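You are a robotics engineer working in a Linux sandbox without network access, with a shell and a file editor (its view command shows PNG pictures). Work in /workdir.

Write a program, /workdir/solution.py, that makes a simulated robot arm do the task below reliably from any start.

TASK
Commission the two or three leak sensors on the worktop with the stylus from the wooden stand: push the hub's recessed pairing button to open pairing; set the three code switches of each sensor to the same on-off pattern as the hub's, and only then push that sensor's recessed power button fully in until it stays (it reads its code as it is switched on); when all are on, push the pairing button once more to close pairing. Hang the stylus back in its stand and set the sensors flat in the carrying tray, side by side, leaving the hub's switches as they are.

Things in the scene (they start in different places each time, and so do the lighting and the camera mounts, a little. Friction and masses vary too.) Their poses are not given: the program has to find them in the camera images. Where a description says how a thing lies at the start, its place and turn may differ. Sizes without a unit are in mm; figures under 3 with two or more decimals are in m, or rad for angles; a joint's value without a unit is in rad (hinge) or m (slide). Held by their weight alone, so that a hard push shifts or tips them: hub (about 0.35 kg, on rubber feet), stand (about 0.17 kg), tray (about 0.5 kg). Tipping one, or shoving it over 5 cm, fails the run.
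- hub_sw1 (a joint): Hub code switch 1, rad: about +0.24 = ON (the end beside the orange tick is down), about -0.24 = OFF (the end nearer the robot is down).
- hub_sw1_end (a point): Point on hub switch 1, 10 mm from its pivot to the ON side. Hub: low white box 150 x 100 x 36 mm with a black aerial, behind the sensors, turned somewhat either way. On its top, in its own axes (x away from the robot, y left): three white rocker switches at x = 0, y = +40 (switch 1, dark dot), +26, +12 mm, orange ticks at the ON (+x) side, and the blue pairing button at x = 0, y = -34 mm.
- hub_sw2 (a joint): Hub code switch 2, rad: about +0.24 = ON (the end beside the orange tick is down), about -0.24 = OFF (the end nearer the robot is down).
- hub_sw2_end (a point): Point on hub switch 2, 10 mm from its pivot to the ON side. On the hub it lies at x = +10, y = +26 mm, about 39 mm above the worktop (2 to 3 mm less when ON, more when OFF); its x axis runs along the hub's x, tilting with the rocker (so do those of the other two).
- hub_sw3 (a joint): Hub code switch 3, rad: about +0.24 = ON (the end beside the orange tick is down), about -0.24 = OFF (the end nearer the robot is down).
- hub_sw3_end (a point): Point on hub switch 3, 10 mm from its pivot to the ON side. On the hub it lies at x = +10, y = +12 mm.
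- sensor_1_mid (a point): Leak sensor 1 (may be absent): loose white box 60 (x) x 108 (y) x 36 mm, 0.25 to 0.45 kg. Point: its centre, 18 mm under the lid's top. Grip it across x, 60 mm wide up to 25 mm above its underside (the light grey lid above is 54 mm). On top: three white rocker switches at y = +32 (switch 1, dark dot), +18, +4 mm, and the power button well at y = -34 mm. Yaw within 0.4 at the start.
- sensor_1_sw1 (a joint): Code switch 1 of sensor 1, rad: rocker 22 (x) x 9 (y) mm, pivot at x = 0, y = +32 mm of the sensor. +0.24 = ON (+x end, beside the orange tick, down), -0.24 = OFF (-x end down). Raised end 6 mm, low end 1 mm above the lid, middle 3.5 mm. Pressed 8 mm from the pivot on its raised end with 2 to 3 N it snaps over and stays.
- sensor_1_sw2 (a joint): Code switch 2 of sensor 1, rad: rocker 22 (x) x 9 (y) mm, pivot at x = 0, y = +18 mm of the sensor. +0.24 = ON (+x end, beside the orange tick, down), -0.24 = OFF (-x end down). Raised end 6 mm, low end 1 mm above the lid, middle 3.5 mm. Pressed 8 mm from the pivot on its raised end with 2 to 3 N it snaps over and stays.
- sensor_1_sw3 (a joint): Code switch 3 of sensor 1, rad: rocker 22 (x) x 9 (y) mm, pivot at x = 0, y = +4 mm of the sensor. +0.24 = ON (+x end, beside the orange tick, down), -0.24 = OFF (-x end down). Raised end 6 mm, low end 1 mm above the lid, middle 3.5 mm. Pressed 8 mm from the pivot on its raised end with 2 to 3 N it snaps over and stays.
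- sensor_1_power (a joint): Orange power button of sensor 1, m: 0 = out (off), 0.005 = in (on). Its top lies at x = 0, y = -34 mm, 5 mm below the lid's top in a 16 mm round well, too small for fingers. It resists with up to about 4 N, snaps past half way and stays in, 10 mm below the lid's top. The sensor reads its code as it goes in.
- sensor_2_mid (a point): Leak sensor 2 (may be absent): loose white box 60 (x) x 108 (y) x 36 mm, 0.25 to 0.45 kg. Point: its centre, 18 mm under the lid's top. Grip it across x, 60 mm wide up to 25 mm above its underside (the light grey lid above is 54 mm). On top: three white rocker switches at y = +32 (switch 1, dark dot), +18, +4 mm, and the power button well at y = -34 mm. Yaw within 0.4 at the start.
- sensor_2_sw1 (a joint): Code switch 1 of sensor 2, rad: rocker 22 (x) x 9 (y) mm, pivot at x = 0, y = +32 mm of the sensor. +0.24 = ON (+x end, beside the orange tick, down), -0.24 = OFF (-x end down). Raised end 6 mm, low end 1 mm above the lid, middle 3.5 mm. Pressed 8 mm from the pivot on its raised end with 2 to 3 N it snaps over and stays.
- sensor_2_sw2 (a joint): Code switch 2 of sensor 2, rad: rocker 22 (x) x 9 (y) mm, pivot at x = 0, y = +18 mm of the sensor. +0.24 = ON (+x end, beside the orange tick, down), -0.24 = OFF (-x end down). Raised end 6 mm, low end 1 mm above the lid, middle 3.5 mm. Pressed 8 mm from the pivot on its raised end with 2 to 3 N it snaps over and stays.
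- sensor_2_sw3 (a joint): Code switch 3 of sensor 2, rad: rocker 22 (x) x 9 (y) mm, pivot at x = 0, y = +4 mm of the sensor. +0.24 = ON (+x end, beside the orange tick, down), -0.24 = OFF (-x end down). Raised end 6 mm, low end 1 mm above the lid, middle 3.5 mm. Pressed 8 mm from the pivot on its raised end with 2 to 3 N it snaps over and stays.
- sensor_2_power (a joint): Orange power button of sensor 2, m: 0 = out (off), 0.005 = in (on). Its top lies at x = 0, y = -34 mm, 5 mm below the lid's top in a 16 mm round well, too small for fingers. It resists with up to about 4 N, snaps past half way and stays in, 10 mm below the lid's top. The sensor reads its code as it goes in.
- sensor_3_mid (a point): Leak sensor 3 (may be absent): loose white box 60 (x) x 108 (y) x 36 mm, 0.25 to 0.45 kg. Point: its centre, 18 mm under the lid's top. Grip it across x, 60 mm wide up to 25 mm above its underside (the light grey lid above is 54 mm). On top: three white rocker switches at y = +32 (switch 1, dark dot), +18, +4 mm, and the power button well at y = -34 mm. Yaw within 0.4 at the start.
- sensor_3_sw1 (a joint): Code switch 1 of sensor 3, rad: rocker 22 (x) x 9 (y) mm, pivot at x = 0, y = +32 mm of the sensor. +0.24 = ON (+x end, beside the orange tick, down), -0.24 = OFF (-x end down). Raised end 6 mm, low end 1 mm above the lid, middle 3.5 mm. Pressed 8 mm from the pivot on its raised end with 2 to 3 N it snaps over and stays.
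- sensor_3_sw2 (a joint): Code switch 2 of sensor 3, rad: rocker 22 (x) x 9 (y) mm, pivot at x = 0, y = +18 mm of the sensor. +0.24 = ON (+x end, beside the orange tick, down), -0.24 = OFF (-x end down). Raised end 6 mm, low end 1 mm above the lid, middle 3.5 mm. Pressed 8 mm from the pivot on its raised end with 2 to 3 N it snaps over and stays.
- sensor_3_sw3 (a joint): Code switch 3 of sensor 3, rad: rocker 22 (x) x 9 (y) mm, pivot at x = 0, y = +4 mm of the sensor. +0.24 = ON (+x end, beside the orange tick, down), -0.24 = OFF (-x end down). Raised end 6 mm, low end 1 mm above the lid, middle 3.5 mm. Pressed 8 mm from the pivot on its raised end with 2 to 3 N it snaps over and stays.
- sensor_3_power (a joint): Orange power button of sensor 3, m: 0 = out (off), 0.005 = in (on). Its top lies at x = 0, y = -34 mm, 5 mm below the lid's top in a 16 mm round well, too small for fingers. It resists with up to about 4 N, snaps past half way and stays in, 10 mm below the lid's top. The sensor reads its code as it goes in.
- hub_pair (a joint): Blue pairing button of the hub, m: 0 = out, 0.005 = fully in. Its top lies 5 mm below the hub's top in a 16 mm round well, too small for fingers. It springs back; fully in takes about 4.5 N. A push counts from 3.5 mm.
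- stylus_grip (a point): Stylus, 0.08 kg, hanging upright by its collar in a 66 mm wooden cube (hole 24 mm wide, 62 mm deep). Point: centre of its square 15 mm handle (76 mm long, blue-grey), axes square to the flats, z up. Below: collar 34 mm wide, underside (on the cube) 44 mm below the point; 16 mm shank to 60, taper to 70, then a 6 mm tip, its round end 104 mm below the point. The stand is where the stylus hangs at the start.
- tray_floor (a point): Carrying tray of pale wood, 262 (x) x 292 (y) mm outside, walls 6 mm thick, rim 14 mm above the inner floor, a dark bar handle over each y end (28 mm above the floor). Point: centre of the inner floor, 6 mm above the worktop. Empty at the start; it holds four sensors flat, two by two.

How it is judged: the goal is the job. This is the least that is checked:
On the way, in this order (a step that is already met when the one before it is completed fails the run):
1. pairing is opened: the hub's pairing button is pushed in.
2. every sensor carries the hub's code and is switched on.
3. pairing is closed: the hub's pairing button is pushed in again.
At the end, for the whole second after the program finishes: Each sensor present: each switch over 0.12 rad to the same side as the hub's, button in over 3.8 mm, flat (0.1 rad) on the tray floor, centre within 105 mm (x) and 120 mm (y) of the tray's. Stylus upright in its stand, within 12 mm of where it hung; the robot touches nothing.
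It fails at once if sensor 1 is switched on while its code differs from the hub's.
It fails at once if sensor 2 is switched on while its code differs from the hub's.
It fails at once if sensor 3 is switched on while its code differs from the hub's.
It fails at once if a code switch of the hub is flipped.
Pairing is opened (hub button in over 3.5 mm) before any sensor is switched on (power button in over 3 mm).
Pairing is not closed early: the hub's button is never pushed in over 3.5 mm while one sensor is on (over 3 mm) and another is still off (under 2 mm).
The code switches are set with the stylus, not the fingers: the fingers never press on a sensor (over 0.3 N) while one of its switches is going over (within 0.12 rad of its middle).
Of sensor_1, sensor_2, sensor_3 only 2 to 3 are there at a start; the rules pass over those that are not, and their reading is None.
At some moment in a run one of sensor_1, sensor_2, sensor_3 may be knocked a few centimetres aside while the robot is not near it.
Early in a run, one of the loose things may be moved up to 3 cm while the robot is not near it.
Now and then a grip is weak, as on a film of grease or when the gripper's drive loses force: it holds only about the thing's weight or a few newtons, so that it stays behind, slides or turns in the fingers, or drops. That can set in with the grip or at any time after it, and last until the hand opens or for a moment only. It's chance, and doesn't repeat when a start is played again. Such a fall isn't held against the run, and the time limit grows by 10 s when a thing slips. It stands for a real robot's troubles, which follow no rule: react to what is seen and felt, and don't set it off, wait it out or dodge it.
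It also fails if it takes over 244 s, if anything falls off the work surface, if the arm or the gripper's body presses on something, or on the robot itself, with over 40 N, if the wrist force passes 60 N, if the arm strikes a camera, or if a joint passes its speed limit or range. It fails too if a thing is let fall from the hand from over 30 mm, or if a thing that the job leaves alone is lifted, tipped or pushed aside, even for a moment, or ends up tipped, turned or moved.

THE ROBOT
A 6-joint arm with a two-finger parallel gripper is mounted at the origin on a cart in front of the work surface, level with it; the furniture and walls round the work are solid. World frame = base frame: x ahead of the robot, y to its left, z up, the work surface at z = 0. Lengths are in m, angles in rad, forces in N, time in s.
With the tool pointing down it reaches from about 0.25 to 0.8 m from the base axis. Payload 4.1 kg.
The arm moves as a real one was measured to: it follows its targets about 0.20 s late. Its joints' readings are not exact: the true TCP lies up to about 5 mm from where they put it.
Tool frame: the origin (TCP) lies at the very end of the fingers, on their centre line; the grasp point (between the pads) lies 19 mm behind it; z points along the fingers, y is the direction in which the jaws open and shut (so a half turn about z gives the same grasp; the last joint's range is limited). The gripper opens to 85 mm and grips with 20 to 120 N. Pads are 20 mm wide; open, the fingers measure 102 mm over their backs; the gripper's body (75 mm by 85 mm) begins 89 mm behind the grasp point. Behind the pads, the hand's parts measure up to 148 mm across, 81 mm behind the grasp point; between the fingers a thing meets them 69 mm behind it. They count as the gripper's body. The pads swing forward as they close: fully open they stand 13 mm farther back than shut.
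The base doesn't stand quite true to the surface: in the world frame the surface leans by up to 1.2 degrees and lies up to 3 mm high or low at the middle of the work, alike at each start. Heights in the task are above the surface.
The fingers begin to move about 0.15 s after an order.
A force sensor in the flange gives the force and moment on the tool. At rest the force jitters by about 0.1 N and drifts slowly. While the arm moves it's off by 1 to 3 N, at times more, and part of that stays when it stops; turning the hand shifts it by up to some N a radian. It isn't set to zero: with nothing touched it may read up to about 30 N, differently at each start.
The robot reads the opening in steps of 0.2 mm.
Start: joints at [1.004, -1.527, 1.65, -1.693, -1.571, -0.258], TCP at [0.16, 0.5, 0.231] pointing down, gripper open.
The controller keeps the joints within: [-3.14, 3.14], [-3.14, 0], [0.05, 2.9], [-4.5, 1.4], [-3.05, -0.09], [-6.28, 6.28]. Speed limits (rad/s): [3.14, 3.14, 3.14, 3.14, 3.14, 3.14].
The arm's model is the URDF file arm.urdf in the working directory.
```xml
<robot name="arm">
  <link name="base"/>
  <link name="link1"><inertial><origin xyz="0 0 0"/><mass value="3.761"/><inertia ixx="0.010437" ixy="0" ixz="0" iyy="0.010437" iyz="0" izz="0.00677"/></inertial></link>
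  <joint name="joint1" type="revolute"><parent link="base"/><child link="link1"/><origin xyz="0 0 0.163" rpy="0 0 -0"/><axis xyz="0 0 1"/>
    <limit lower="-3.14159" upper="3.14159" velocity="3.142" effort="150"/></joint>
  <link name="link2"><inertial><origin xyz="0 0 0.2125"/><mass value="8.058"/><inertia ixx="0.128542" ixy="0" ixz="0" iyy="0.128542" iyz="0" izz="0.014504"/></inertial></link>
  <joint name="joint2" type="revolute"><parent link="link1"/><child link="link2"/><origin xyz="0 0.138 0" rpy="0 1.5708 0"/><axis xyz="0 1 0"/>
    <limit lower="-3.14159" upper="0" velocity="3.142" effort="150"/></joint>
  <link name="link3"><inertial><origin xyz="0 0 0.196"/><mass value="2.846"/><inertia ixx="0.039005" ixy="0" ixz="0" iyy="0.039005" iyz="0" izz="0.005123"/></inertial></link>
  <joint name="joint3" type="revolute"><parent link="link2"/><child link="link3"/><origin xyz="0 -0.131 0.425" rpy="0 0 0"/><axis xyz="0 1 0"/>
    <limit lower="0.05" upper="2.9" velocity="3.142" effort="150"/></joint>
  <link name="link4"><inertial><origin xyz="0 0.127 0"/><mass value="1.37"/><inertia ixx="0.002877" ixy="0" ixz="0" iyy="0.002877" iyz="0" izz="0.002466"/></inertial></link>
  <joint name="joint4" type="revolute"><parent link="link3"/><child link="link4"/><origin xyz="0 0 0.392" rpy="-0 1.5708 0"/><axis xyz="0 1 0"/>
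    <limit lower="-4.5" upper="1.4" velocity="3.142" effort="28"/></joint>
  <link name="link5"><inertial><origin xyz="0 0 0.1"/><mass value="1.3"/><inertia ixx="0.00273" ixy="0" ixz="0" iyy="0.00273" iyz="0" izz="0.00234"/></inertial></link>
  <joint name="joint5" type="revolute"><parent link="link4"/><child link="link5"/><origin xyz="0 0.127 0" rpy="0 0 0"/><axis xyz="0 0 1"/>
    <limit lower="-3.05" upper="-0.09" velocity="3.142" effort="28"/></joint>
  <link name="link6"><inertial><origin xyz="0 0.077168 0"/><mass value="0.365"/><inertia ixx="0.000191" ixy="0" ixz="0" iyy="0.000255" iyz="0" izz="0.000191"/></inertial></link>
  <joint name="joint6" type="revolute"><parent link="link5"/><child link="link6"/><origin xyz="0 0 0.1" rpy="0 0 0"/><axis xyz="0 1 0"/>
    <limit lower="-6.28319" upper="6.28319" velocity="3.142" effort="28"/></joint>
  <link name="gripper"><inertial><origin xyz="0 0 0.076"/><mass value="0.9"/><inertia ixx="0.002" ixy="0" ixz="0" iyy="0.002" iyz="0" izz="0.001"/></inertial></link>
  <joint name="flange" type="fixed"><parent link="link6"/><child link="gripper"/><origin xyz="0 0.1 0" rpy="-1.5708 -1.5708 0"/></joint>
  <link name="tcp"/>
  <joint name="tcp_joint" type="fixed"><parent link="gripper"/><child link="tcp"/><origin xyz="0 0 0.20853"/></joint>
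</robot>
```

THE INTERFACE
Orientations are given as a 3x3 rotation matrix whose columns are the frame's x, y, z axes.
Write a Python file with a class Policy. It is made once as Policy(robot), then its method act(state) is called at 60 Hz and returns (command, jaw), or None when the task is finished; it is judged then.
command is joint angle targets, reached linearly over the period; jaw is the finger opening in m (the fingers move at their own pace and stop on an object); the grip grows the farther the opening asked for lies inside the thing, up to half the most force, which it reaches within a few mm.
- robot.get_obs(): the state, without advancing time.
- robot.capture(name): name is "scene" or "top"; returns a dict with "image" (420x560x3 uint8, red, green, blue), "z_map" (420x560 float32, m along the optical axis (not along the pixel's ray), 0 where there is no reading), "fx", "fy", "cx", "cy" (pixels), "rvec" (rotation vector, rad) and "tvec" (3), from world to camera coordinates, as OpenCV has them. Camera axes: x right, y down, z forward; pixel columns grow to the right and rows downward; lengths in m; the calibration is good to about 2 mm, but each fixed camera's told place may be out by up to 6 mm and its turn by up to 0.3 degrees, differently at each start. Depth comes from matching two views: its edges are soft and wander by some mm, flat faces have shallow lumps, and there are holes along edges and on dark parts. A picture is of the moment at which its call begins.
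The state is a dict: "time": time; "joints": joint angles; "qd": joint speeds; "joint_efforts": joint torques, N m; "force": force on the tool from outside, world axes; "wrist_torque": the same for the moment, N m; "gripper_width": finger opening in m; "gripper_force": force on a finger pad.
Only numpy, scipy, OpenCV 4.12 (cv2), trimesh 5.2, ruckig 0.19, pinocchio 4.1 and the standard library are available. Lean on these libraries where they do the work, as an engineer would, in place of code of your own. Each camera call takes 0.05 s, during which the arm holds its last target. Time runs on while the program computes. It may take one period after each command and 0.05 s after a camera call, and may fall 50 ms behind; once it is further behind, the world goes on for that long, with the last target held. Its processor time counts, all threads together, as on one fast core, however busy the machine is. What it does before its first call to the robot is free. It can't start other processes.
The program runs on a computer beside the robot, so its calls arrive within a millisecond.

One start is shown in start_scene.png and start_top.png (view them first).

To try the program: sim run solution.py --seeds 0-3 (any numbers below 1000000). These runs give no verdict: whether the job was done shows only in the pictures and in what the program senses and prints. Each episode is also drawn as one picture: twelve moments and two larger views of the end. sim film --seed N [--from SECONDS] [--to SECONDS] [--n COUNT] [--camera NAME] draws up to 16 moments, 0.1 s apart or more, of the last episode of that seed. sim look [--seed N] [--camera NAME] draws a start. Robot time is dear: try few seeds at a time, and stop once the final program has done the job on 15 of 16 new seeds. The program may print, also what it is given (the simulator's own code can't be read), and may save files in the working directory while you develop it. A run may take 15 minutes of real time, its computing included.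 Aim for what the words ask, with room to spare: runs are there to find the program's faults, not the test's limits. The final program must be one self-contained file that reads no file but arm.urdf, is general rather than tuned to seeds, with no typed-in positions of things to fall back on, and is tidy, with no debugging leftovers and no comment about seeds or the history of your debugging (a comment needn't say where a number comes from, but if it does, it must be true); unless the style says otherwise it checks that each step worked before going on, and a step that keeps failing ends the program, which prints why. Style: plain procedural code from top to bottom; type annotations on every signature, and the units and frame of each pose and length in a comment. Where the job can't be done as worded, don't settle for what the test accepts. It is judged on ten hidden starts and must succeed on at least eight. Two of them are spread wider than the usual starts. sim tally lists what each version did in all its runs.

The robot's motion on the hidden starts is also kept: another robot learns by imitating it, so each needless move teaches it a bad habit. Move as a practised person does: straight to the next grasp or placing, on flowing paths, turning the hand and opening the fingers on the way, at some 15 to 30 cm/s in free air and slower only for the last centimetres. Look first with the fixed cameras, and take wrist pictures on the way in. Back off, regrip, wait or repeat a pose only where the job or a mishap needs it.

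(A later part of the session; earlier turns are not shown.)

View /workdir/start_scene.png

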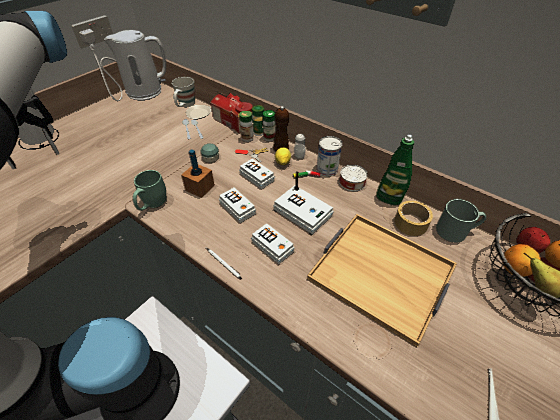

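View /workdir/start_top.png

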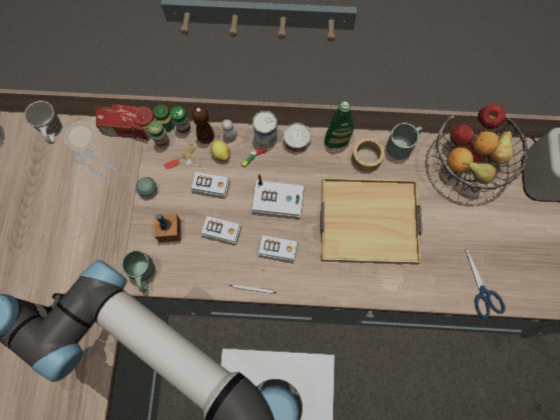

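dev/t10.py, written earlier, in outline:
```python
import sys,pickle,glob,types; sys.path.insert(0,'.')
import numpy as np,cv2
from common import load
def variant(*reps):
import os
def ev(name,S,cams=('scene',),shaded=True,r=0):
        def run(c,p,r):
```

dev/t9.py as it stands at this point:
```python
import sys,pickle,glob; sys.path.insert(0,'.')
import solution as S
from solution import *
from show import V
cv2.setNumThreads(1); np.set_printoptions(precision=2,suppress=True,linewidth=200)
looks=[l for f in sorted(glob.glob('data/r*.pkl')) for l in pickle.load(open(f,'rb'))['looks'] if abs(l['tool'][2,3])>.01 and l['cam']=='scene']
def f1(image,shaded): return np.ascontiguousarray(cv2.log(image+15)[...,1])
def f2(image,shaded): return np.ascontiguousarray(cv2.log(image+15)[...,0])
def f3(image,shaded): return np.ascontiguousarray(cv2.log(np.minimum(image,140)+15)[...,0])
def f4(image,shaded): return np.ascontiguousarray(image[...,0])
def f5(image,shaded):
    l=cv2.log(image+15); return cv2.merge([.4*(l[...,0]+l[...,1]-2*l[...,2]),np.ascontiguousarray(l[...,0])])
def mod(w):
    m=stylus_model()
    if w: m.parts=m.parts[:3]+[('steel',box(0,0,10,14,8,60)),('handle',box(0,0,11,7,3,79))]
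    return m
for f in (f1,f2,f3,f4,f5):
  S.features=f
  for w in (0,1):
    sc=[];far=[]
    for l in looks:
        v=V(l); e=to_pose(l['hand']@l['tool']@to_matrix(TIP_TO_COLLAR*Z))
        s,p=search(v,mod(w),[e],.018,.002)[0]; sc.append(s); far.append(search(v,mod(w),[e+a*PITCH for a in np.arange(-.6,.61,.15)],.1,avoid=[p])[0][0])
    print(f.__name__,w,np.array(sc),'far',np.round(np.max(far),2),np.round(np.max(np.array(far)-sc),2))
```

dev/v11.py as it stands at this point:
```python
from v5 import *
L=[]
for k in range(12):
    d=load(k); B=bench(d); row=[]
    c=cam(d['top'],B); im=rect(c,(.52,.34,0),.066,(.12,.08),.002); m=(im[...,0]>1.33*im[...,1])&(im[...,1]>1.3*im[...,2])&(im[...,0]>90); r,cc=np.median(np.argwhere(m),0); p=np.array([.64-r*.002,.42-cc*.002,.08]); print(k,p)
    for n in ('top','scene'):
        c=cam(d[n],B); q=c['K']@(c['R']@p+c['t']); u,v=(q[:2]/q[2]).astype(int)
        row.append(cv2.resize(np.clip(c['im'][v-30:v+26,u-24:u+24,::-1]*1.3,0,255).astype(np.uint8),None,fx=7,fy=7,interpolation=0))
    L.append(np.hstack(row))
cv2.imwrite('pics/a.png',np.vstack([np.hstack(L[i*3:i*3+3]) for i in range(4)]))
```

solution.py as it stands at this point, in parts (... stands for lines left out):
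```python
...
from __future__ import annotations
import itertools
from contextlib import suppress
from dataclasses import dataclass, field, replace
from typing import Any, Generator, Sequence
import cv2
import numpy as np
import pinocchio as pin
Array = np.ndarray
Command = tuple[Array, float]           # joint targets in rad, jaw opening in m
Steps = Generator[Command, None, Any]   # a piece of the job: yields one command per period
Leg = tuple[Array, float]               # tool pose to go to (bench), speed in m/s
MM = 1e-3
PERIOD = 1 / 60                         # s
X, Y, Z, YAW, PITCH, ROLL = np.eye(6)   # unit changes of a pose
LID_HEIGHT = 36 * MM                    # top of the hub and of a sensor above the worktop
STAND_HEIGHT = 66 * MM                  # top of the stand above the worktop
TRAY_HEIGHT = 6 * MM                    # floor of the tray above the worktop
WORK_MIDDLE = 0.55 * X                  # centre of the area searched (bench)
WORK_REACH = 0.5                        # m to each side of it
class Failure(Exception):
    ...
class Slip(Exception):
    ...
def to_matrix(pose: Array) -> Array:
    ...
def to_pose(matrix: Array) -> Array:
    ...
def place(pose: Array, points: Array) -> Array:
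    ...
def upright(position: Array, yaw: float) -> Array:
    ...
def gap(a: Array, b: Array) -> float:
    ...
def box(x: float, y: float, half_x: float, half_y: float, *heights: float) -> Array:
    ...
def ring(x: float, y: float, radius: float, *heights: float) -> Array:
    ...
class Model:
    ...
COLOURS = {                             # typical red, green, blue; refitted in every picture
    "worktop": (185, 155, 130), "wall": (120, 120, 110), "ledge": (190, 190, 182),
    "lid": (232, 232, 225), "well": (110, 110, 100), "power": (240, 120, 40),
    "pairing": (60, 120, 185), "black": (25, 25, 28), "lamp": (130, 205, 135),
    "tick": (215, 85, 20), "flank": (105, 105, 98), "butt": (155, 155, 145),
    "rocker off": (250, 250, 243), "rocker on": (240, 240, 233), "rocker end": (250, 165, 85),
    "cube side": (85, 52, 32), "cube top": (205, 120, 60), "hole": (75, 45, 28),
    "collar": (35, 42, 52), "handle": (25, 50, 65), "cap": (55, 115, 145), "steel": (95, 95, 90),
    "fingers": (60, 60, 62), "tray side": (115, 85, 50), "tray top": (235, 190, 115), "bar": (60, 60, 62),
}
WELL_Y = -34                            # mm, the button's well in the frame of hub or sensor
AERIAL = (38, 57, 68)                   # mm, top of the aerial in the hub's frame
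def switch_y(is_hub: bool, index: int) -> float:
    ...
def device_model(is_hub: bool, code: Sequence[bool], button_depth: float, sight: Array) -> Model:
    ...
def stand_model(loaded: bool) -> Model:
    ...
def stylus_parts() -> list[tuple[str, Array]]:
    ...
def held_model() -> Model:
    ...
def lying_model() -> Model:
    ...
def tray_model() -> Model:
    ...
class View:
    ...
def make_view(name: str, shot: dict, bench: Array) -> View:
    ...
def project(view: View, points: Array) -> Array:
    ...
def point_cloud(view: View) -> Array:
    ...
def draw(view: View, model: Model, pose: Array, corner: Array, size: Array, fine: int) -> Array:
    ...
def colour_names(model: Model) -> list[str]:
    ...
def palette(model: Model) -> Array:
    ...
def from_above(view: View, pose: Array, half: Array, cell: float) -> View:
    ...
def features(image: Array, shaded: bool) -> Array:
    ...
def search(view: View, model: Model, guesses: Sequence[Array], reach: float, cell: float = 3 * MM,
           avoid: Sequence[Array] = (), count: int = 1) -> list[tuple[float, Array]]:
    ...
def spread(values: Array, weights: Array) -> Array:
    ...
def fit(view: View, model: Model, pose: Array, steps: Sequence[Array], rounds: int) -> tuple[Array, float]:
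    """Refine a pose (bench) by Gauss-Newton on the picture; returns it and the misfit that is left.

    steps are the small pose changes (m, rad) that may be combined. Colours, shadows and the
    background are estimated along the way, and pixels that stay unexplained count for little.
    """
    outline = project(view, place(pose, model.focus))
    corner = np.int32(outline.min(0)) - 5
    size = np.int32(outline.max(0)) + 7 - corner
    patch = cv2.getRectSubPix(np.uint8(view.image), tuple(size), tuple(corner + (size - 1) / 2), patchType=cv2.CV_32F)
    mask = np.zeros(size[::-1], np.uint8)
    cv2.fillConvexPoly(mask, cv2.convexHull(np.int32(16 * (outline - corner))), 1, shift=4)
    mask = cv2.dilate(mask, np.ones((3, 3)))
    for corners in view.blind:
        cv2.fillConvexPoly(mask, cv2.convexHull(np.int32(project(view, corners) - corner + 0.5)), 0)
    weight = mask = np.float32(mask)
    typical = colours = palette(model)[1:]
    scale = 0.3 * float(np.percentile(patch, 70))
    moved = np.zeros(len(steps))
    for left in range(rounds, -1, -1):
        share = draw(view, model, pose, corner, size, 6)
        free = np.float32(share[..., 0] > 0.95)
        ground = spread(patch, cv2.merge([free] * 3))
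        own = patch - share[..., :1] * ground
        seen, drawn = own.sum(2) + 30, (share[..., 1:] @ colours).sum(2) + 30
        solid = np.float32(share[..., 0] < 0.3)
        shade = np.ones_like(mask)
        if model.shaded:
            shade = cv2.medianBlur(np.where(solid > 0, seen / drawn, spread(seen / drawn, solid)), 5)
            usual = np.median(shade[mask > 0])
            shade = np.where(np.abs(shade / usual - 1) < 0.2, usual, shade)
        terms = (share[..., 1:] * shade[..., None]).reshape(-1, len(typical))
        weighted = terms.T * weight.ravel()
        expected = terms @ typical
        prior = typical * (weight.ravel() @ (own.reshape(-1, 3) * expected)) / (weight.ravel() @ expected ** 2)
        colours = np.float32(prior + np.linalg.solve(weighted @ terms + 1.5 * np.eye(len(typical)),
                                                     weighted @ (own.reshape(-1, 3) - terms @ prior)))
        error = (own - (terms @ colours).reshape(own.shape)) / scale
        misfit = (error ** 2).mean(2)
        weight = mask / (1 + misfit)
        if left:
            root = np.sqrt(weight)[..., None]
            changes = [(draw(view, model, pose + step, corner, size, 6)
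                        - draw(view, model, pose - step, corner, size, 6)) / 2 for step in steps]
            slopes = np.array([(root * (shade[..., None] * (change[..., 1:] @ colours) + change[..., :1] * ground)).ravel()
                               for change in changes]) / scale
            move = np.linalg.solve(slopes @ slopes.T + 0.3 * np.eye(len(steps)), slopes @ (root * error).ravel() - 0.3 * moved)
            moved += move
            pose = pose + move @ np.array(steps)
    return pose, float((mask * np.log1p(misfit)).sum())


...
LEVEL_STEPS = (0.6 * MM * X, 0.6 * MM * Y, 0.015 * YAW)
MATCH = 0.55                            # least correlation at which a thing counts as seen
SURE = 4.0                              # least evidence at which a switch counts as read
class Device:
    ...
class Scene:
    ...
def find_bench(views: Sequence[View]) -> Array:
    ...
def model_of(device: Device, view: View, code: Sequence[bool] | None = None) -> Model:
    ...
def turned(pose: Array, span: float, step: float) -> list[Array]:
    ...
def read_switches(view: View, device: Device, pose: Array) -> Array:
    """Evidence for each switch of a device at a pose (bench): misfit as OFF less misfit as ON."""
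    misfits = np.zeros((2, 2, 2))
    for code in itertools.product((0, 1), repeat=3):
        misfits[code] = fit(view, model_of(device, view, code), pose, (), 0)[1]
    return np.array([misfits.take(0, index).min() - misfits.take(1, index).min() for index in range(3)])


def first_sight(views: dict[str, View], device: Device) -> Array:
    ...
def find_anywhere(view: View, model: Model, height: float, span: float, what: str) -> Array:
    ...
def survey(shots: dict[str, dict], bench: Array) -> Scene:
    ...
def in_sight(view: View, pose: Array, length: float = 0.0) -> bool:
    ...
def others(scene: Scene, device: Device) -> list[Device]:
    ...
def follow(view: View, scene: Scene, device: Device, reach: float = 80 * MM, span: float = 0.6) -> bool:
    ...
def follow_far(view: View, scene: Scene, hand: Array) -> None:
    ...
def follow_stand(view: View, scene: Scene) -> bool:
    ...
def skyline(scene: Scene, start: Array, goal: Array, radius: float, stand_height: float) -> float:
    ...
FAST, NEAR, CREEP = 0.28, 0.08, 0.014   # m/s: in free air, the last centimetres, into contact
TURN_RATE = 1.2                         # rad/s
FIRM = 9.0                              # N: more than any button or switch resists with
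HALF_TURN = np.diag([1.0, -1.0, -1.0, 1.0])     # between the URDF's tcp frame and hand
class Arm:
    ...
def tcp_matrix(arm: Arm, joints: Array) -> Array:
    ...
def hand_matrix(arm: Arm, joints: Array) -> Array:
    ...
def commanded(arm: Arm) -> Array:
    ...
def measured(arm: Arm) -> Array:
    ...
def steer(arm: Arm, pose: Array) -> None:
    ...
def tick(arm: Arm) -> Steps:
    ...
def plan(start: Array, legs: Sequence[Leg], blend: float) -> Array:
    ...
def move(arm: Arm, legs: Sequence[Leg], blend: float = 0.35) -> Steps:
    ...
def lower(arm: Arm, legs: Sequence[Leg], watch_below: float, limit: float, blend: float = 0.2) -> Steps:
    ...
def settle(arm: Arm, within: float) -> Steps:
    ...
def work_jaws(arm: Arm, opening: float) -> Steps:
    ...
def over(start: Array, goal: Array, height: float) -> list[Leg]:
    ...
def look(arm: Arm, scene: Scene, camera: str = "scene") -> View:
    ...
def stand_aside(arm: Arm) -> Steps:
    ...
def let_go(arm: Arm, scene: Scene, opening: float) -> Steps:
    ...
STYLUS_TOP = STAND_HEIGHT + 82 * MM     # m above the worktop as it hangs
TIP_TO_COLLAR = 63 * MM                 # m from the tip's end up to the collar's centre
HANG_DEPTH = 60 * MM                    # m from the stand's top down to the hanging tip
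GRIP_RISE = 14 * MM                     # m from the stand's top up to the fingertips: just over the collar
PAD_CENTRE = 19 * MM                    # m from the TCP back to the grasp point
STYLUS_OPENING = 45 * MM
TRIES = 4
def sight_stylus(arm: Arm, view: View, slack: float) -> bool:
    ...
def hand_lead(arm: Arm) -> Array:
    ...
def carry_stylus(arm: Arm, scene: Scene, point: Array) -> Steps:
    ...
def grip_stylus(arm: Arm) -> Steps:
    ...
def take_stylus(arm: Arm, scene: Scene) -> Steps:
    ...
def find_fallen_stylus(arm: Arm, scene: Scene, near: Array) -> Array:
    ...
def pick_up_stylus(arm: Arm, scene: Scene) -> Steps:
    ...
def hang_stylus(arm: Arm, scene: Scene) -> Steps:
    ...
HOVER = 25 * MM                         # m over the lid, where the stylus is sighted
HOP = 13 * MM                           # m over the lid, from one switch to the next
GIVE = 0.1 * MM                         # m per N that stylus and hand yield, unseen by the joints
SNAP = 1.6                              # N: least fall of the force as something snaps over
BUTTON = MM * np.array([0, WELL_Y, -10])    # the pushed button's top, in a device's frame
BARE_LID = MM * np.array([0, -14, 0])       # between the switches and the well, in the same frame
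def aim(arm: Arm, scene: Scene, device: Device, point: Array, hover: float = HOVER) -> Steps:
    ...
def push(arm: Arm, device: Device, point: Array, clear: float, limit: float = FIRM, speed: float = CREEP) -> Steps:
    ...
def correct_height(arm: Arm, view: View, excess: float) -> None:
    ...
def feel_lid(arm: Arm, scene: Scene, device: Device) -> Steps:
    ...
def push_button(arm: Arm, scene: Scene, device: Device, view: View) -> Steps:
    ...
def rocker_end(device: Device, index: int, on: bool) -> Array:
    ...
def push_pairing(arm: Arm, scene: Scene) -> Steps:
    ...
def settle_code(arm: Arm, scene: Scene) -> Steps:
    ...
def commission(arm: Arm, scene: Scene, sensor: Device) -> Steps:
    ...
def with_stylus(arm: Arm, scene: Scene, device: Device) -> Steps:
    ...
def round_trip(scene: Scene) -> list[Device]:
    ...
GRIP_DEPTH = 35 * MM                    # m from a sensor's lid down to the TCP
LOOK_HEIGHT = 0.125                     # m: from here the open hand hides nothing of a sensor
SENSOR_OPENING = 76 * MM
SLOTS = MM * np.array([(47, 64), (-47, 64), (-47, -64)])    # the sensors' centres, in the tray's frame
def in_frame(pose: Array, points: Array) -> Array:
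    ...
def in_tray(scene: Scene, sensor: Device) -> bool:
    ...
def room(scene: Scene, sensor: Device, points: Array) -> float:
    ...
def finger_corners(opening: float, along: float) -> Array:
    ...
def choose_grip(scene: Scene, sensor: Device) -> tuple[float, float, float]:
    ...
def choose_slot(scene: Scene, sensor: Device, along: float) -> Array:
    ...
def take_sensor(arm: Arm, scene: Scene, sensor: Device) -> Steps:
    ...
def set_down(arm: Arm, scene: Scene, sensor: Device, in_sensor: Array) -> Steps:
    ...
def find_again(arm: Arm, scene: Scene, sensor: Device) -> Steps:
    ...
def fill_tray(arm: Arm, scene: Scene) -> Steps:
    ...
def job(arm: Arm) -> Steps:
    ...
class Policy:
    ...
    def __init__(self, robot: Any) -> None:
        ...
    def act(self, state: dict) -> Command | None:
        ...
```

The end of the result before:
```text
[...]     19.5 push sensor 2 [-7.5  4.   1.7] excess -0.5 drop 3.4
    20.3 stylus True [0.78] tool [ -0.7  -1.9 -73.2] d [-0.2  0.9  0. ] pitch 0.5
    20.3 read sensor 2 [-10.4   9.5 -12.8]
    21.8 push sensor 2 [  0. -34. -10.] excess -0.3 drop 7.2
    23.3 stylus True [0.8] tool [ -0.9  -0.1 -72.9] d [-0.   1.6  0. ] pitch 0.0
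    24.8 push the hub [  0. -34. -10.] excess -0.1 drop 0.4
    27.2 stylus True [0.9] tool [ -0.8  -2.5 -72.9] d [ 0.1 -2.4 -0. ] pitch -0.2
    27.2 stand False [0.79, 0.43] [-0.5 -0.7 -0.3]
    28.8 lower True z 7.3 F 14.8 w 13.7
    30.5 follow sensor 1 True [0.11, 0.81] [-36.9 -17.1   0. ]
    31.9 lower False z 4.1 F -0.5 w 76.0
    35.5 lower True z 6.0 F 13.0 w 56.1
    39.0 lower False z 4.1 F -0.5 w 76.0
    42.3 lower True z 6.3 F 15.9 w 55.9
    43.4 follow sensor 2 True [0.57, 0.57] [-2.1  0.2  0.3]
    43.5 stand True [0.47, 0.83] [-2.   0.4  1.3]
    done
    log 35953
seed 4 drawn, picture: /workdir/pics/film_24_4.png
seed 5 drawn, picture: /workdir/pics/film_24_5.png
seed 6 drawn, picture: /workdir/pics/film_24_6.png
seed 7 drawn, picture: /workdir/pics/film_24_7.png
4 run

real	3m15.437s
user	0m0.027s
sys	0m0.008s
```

```bash
cd /workdir; cat > dev/t12.py <<'E'
import sys,pickle,glob; sys.path.insert(0,'.')
from t10 import variant,np,cv2
R=[]
for f in sorted(glob.glob('data/r*.pkl')):
    G=pickle.load(open(f,'rb')); Ls=G['looks']
    for k,l in enumerate(Ls):
        c={x[0]:x for x in l['calls'] if x[0]!='dev'}
        if 'read' in c and not (k+1<len(Ls) and Ls[k+1]['devs'] and not any(d[0]==c['read'][1] and d[4]>.006 for d in Ls[k+1]['devs'])):
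            pose=[x for x in l['calls'] if x[0]=='dev' and x[1]==c['read'][1]]
            if pose: R.append((f,l,pose[0][2],l['devs'][0][3]>0))
def view(S,l):
    v=S.View(np.float32(l['image']),l['depth'],l['matrix'],l['eye'],.4,.3); p=S.to_pose(l['hand']@l['tool']@S.to_matrix(.063*S.Z))
    v.blind=[S.place(p,1.15*c) for _,c in S.held_model().parts]; return v
def ev(name,S,show=False):
    E=[];L=[]
    for f,l,pose,code in R:
        v=view(S,l); d=S.Device('',False,pose,code*2.-1); pose=S.fit(v,S.model_of(d,v),pose,S.LEVEL_STEPS,3)[0]; e=S.read_switches(v,d,pose)*(code*2-1); E+=list(e)
        if show:
            S.fit(v,S.model_of(d,v),pose,(),0); D=S.DBG
            L.append((e.min(),f,l['t'],e,cv2.resize(np.hstack([cv2.copyMakeBorder(np.clip(x,0,255).astype(np.uint8),0,60,0,60,0)[3:38,3:45,::-1] for x in (D['patch'],D['patch']-D['err']*D['scale'],np.dstack([D['shade']*200]*3))]),None,fx=8,fy=8,interpolation=0)))
    E=np.array(E); print(name,len(E),np.sort(E)[:8],E.mean().round(1),E.std().round(1))
    if show:
        L.sort(key=lambda x:x[0]); print([x[1:4] for x in L[:5]]); cv2.imwrite('pics/a.png',np.vstack([x[4] for x in L[:5]]))
if __name__=='__main__': ev('base',variant(("w=weight","patch=patch,scale=scale,shade=shade")),True)
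E
OMP_NUM_THREADS=1 python dev/t12.py; python - <<'E'
import pickle,numpy as np
np.set_printoptions(precision=1,suppress=True,linewidth=250)
G=pickle.load(open('data/r89507.pkl','rb'))
for s,_,j in G['states'][::2]:
    if 42.1<s['time']<43.4: print(round(s['time'],2),round(s['gripper_width']*1e3,1),round(s['gripper_force'],1),s['force'],j)
E
sim film --seed 5 --from 42 --to 45 --n 8
```

View /workdir/pics/a.png

```text
base 66 [-7.63  0.21  3.04  3.52  3.64  5.47  6.43  6.69] 12.1 4.9
[('data/r44498.pkl', 13.6917, array([ 5.47, 20.91, -7.63])), ('data/r35953.pkl', 13.425, array([0.21, 8.05, 3.52])), ('data/r65979.pkl', 26.025, array([ 3.04,  9.81, 13.98])), ('data/r91243.pkl', 13.2667, array([8.47, 7.74, 3.64])), ('data/r91243.pkl', 18.9833, array([6.43, 8.9 , 8.12]))]
42.11 76.0 0.0 [  1.9 -10.9  -2.1] 0.076
42.14 76.0 0.0 [  1.8 -11.3  -1.8] 0.04
42.23 76.0 0.0 [  2.  -11.1  -1.6] 0.04
42.26 76.0 0.0 [  2.2 -10.9  -1.7] 0.04
42.29 74.5 0.0 [  2.  -11.   -1.9] 0.04
42.33 70.1 0.0 [  2.1 -11.1  -1.8] 0.04
42.36 65.2 0.0 [  2.1 -11.   -1.9] 0.04
42.39 60.0 1.2 [  1.8 -11.    0.7] 0.04
42.42 56.6 60.9 [ -0.  -10.6  16.8] 0.04
42.46 56.6 61.0 [  0.1 -10.8  12.9] 0.04
42.49 56.6 61.0 [ -0.1 -10.7  13.6] 0.04
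42.52 56.6 61.1 [ -0.4 -10.8  13.8] 0.04
42.56 56.3 64.1 [  3.2 -10.6   3.4] 0.04
42.59 56.3 64.6 [  2.2 -10.8   6.4] 0.04
42.62 56.8 57.5 [  3.8 -10.8  -2.9] 0.04
42.66 58.8 21.0 [  3.  -11.1  -0.1] 0.04
42.69 58.8 20.6 [  2.5 -10.8  -4. ] 0.04
42.73 58.8 20.5 [  2.6 -10.9  -4.4] 0.04
42.76 58.8 20.0 [  2.7 -10.8  -4.5] 0.04
42.79 58.8 19.2 [  2.  -11.1  -4.9] 0.04
42.83 58.8 18.0 [  1.8 -11.3  -5.3] 0.04
42.86 58.6 20.8 [  1.7 -10.7  -6.1] 0.04
42.89 58.1 23.3 [  2.9 -10.4  -5.4] 0.04
42.92 55.4 0.0 [  3.3 -10.8  -2.5] 0.04
42.96 51.4 29.8 [ 2.1 -9.8 -4.8] 0.04
42.99 49.0 0.0 [ 3.3 -9.1 -2.1] 0.04
43.02 41.6 0.0 [ 4.3 -9.6 -1.7] 0.076
43.06 40.2 0.0 [ 4.  -8.6 -2.1] 0.076
43.09 39.9 0.0 [ 2.3 -9.7 -1.9] 0.076
43.12 39.9 0.0 [  0.8 -11.3  -0.8] 0.076
43.16 39.9 0.0 [  1.4 -11.6  -2. ] 0.076
43.19 41.4 0.0 [  2.5 -10.8  -2.1] 0.076
43.23 46.1 0.0 [  2.  -11.1  -1. ] 0.076
43.26 51.0 0.0 [  2.1 -10.9  -1.7] 0.076
43.29 55.9 0.0 [  2.3 -11.1  -2. ] 0.076
43.33 61.0 0.0 [  2.4 -11.1  -1.9] 0.076
43.36 65.9 0.0 [  2.3 -10.6  -1.9] 0.076
43.39 70.8 0.0 [  2.3 -10.7  -2.3] 0.076
picture: /workdir/pics/part_0_5.png
```

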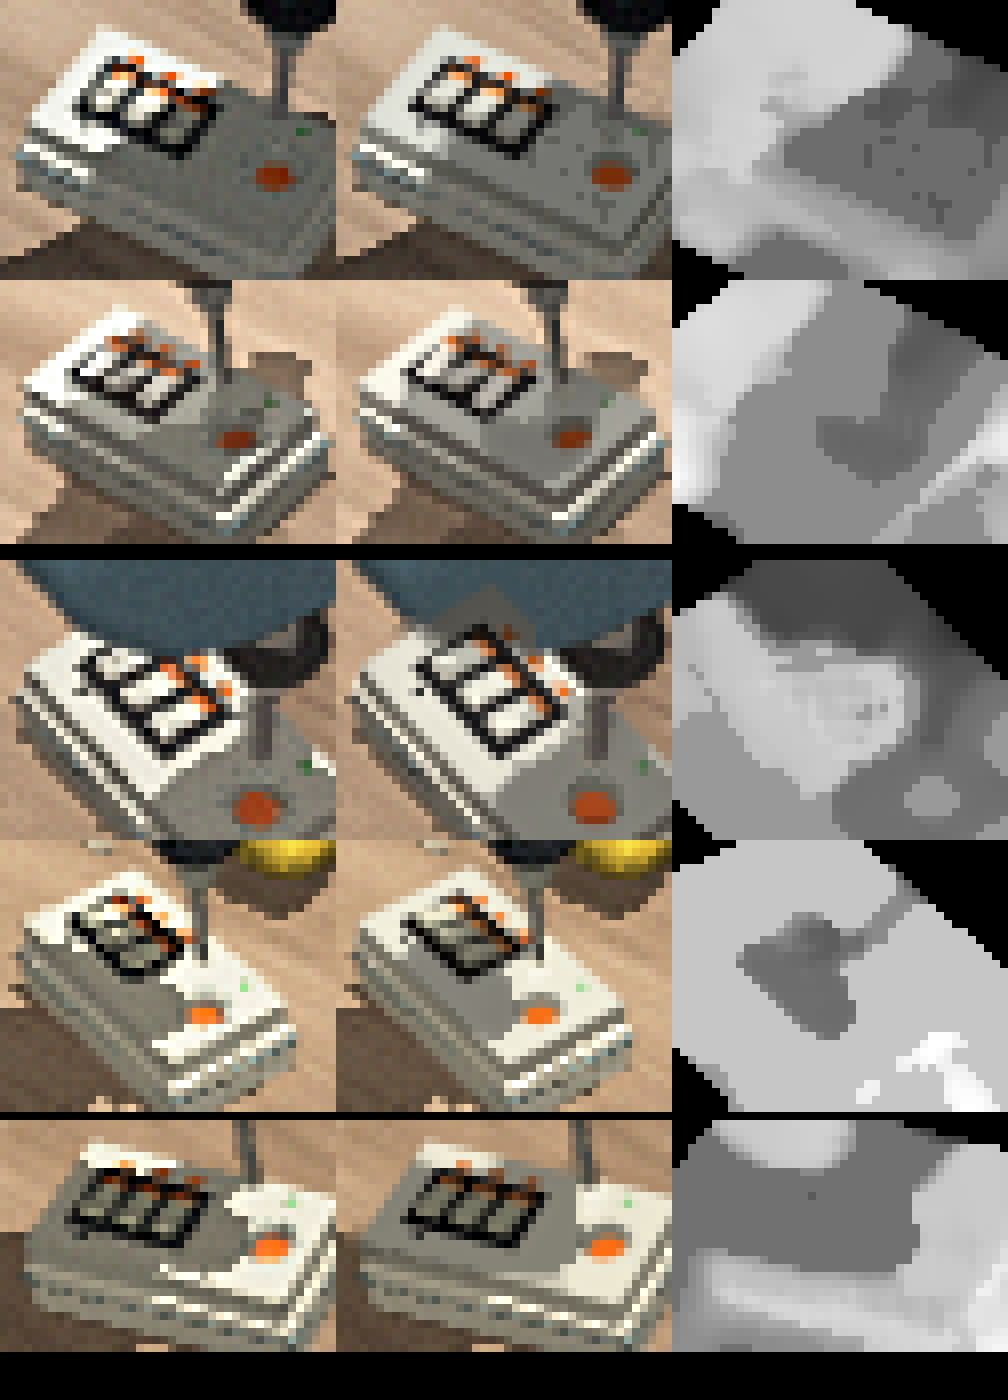

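```bash
cd /workdir; python - <<'E'
s=open('solution.py').read()
def rep(a,b):
    global s
    assert s.count(a)==1,(s.count(a),a); s=s.replace(a,b)
rep('''        misfits[code] = fit(view, model_of(device, view, code), pose, (), 0)[1]''','''        misfits[code] = fit(view, replace(model_of(device, view, code), focus=panel), pose, (), 0)[1]''')
rep('''    misfits = np.zeros((2, 2, 2))
''','''    panel = box(2, switch_y(device.is_hub, 1), 19, 25, 0)
    misfits = np.zeros((2, 2, 2))
''')
open('solution.py','w').write(s)
E
cat > dev/t13.py <<'E'
import t10,t12
from t10 import variant,np
def start(name,S):
    E={'scene':[],'top':[]}
    for i in t10.inst:
        v=S.make_view(i['n'],i['shot'],i['B']); d=S.Device('',i['hub'],i['pose'],i['code']*2.-1); E[i['n']]+=list(S.read_switches(v,d,i['pose'])*d.code)
    a,b=np.array(E['scene']),np.array(E['top'])
    for n,e in (('scene',a),('top',b),('sum',a+b),('sum2',a+2*b)): print('   ',n,np.sort(e)[:5],e.mean().round(1),(e.mean()/e.std()).round(2))
NOD=("shade = np.where(np.abs(shade / usual - 1) < 0.2, usual, shade)","pass")
FULL=(", focus=panel","")
for name,reps in (('panel dead',()),('panel',(NOD,)),('full',(NOD,FULL)),('panel unshaded',(NOD,("focus=panel","focus=panel,shaded=False"))),('twice',((NOD[0],"shade=cv2.medianBlur(shade,5)"),)),
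   ('damp',(NOD,("seen, drawn = own.sum(2) + 30, (share[..., 1:] @ colours).sum(2) + 30","seen, drawn = own[...,0] + 10, (share[..., 1:] @ colours)[...,0] + 10"))),
   ('bright',(NOD,("share[..., 0] < 0.3)","(share[..., 0] < 0.3) & (drawn > 0.7 * drawn.max()))"))),
   ('bright full',(NOD,FULL,("share[..., 0] < 0.3)","(share[..., 0] < 0.3) & (drawn > 0.7 * drawn.max()))"))),
   ('1round',(NOD,("pose, (), 0)[1]","pose, LEVEL_STEPS[:1], 1)[1]")))):
    S=variant(*reps); t12.ev(name,S); start(name,S)
E
OMP_NUM_THREADS=1 python dev/t13.py
```

```text
panel dead 66 [-3.81 -0.81  1.    3.63  5.2   5.88  6.3   6.43] 11.2 4.3
    scene [2.7  5.13 5.38 5.57 6.  ] 10.8 4.14
    top [-1.61 -1.01 -0.06  0.01  0.06] 1.8 1.79
    sum [3.65 4.56 5.72 5.98 6.18] 12.5 4.08
    sum2 [3.54 4.11 4.59 6.5  6.59] 14.3 3.82
panel 66 [1.74 1.9  3.07 4.4  4.99 5.36 5.59 6.26] 11.0 3.8
    scene [2.49 4.9  5.33 5.53 5.67] 10.3 3.96
    top [-0.78 -0.77 -0.76 -0.51 -0.51] 0.8 1.18
    sum [3.15 5.02 5.39 5.46 5.81] 11.1 3.94
    sum2 [3.82 4.5  4.95 5.87 5.96] 11.8 3.76
full 66 [1.6  2.03 3.14 4.05 4.99 5.08 5.24 6.45] 11.8 4.4
    scene [2.26 5.06 6.   6.56 6.94] 12.3 3.71
    top [-0.91 -0.91 -0.63 -0.63 -0.54] 0.9 1.22
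    sum [3.03 5.62 6.31 6.76 6.83] 13.2 3.74
    sum2 [3.79 5.67 6.13 6.19 6.69] 14.2 3.63
panel unshaded 66 [-10.88  -4.18  -0.32   0.32   0.32   5.33   5.81   5.92] 11.1 5.1
    scene [2.72 4.49 4.52 5.38 6.47] 10.8 4.23
    top [-0.88 -0.39  0.14  0.43  0.59] 1.8 2.17
    sum [3.48 3.61 6.51 7.12 7.65] 12.6 4.41
    sum2 [2.74 4.25 7.64 8.77 9.17] 14.4 4.3
twice 66 [1.93 2.27 4.18 5.53 5.96 6.06 6.28 6.78] 11.0 3.6
    scene [2.64 4.84 5.5  5.64 5.7 ] 10.4 4.08
    top [-0.66 -0.23 -0.04 -0.04  0.04] 1.0 1.65
    sum [3.27 5.46 5.6  5.83 6.56] 11.4 4.21
    sum2 [3.91 5.18 5.42 6.36 6.53] 12.3 4.16
damp 66 [1.77 2.95 4.08 4.41 5.51 5.68 6.49 7.2 ] 10.9 3.4
    scene [2.55 4.96 5.06 5.5  5.65] 10.3 3.89
    top [-0.99 -0.69 -0.64 -0.22 -0.21] 0.8 1.26
    sum [2.93 4.88 5.46 5.7  6.27] 11.1 3.91
    sum2 [3.31 4.7  5.28 6.26 6.44] 11.9 3.77
bright 66 [3.19 3.88 4.31 5.34 6.1  7.07 7.08 7.17] 11.0 3.2
    scene [2.7  4.71 4.93 5.34 5.51] 10.2 4.03
    top [-0.42  0.11  0.35  0.36  0.38] 1.3 2.34
    sum [3.41 5.15 5.34 6.62 7.03] 11.5 4.25
    sum2 [4.12 5.6  5.75 7.37 7.9 ] 12.7 4.31
bright full 66 [3.25 3.9  5.99 6.87 7.03 7.15 7.24 7.48] 12.2 3.8
    scene [2.56 4.67 6.2  6.47 7.  ] 12.3 3.83
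    top [-3.66 -3.66 -1.63 -0.93 -0.26] 1.3 1.17
    sum [3.14 5.1  7.73 7.84 7.86] 13.6 3.99
    sum2 [3.72 5.53 7.23 7.84 8.22] 14.9 3.81
1round 66 [1.82 1.98 4.14 4.93 5.77 5.99 6.38 7.09] 11.3 3.7
    scene [2.05 4.43 5.19 5.41 5.5 ] 10.0 4.02
    top [-0.37 -0.21 -0.12 -0.04  0.02] 0.8 1.79
    sum [2.34 4.77 5.76 5.94 6.31] 10.8 4.13
    sum2 [2.63 5.12 6.32 6.39 6.98] 11.5 4.14
```

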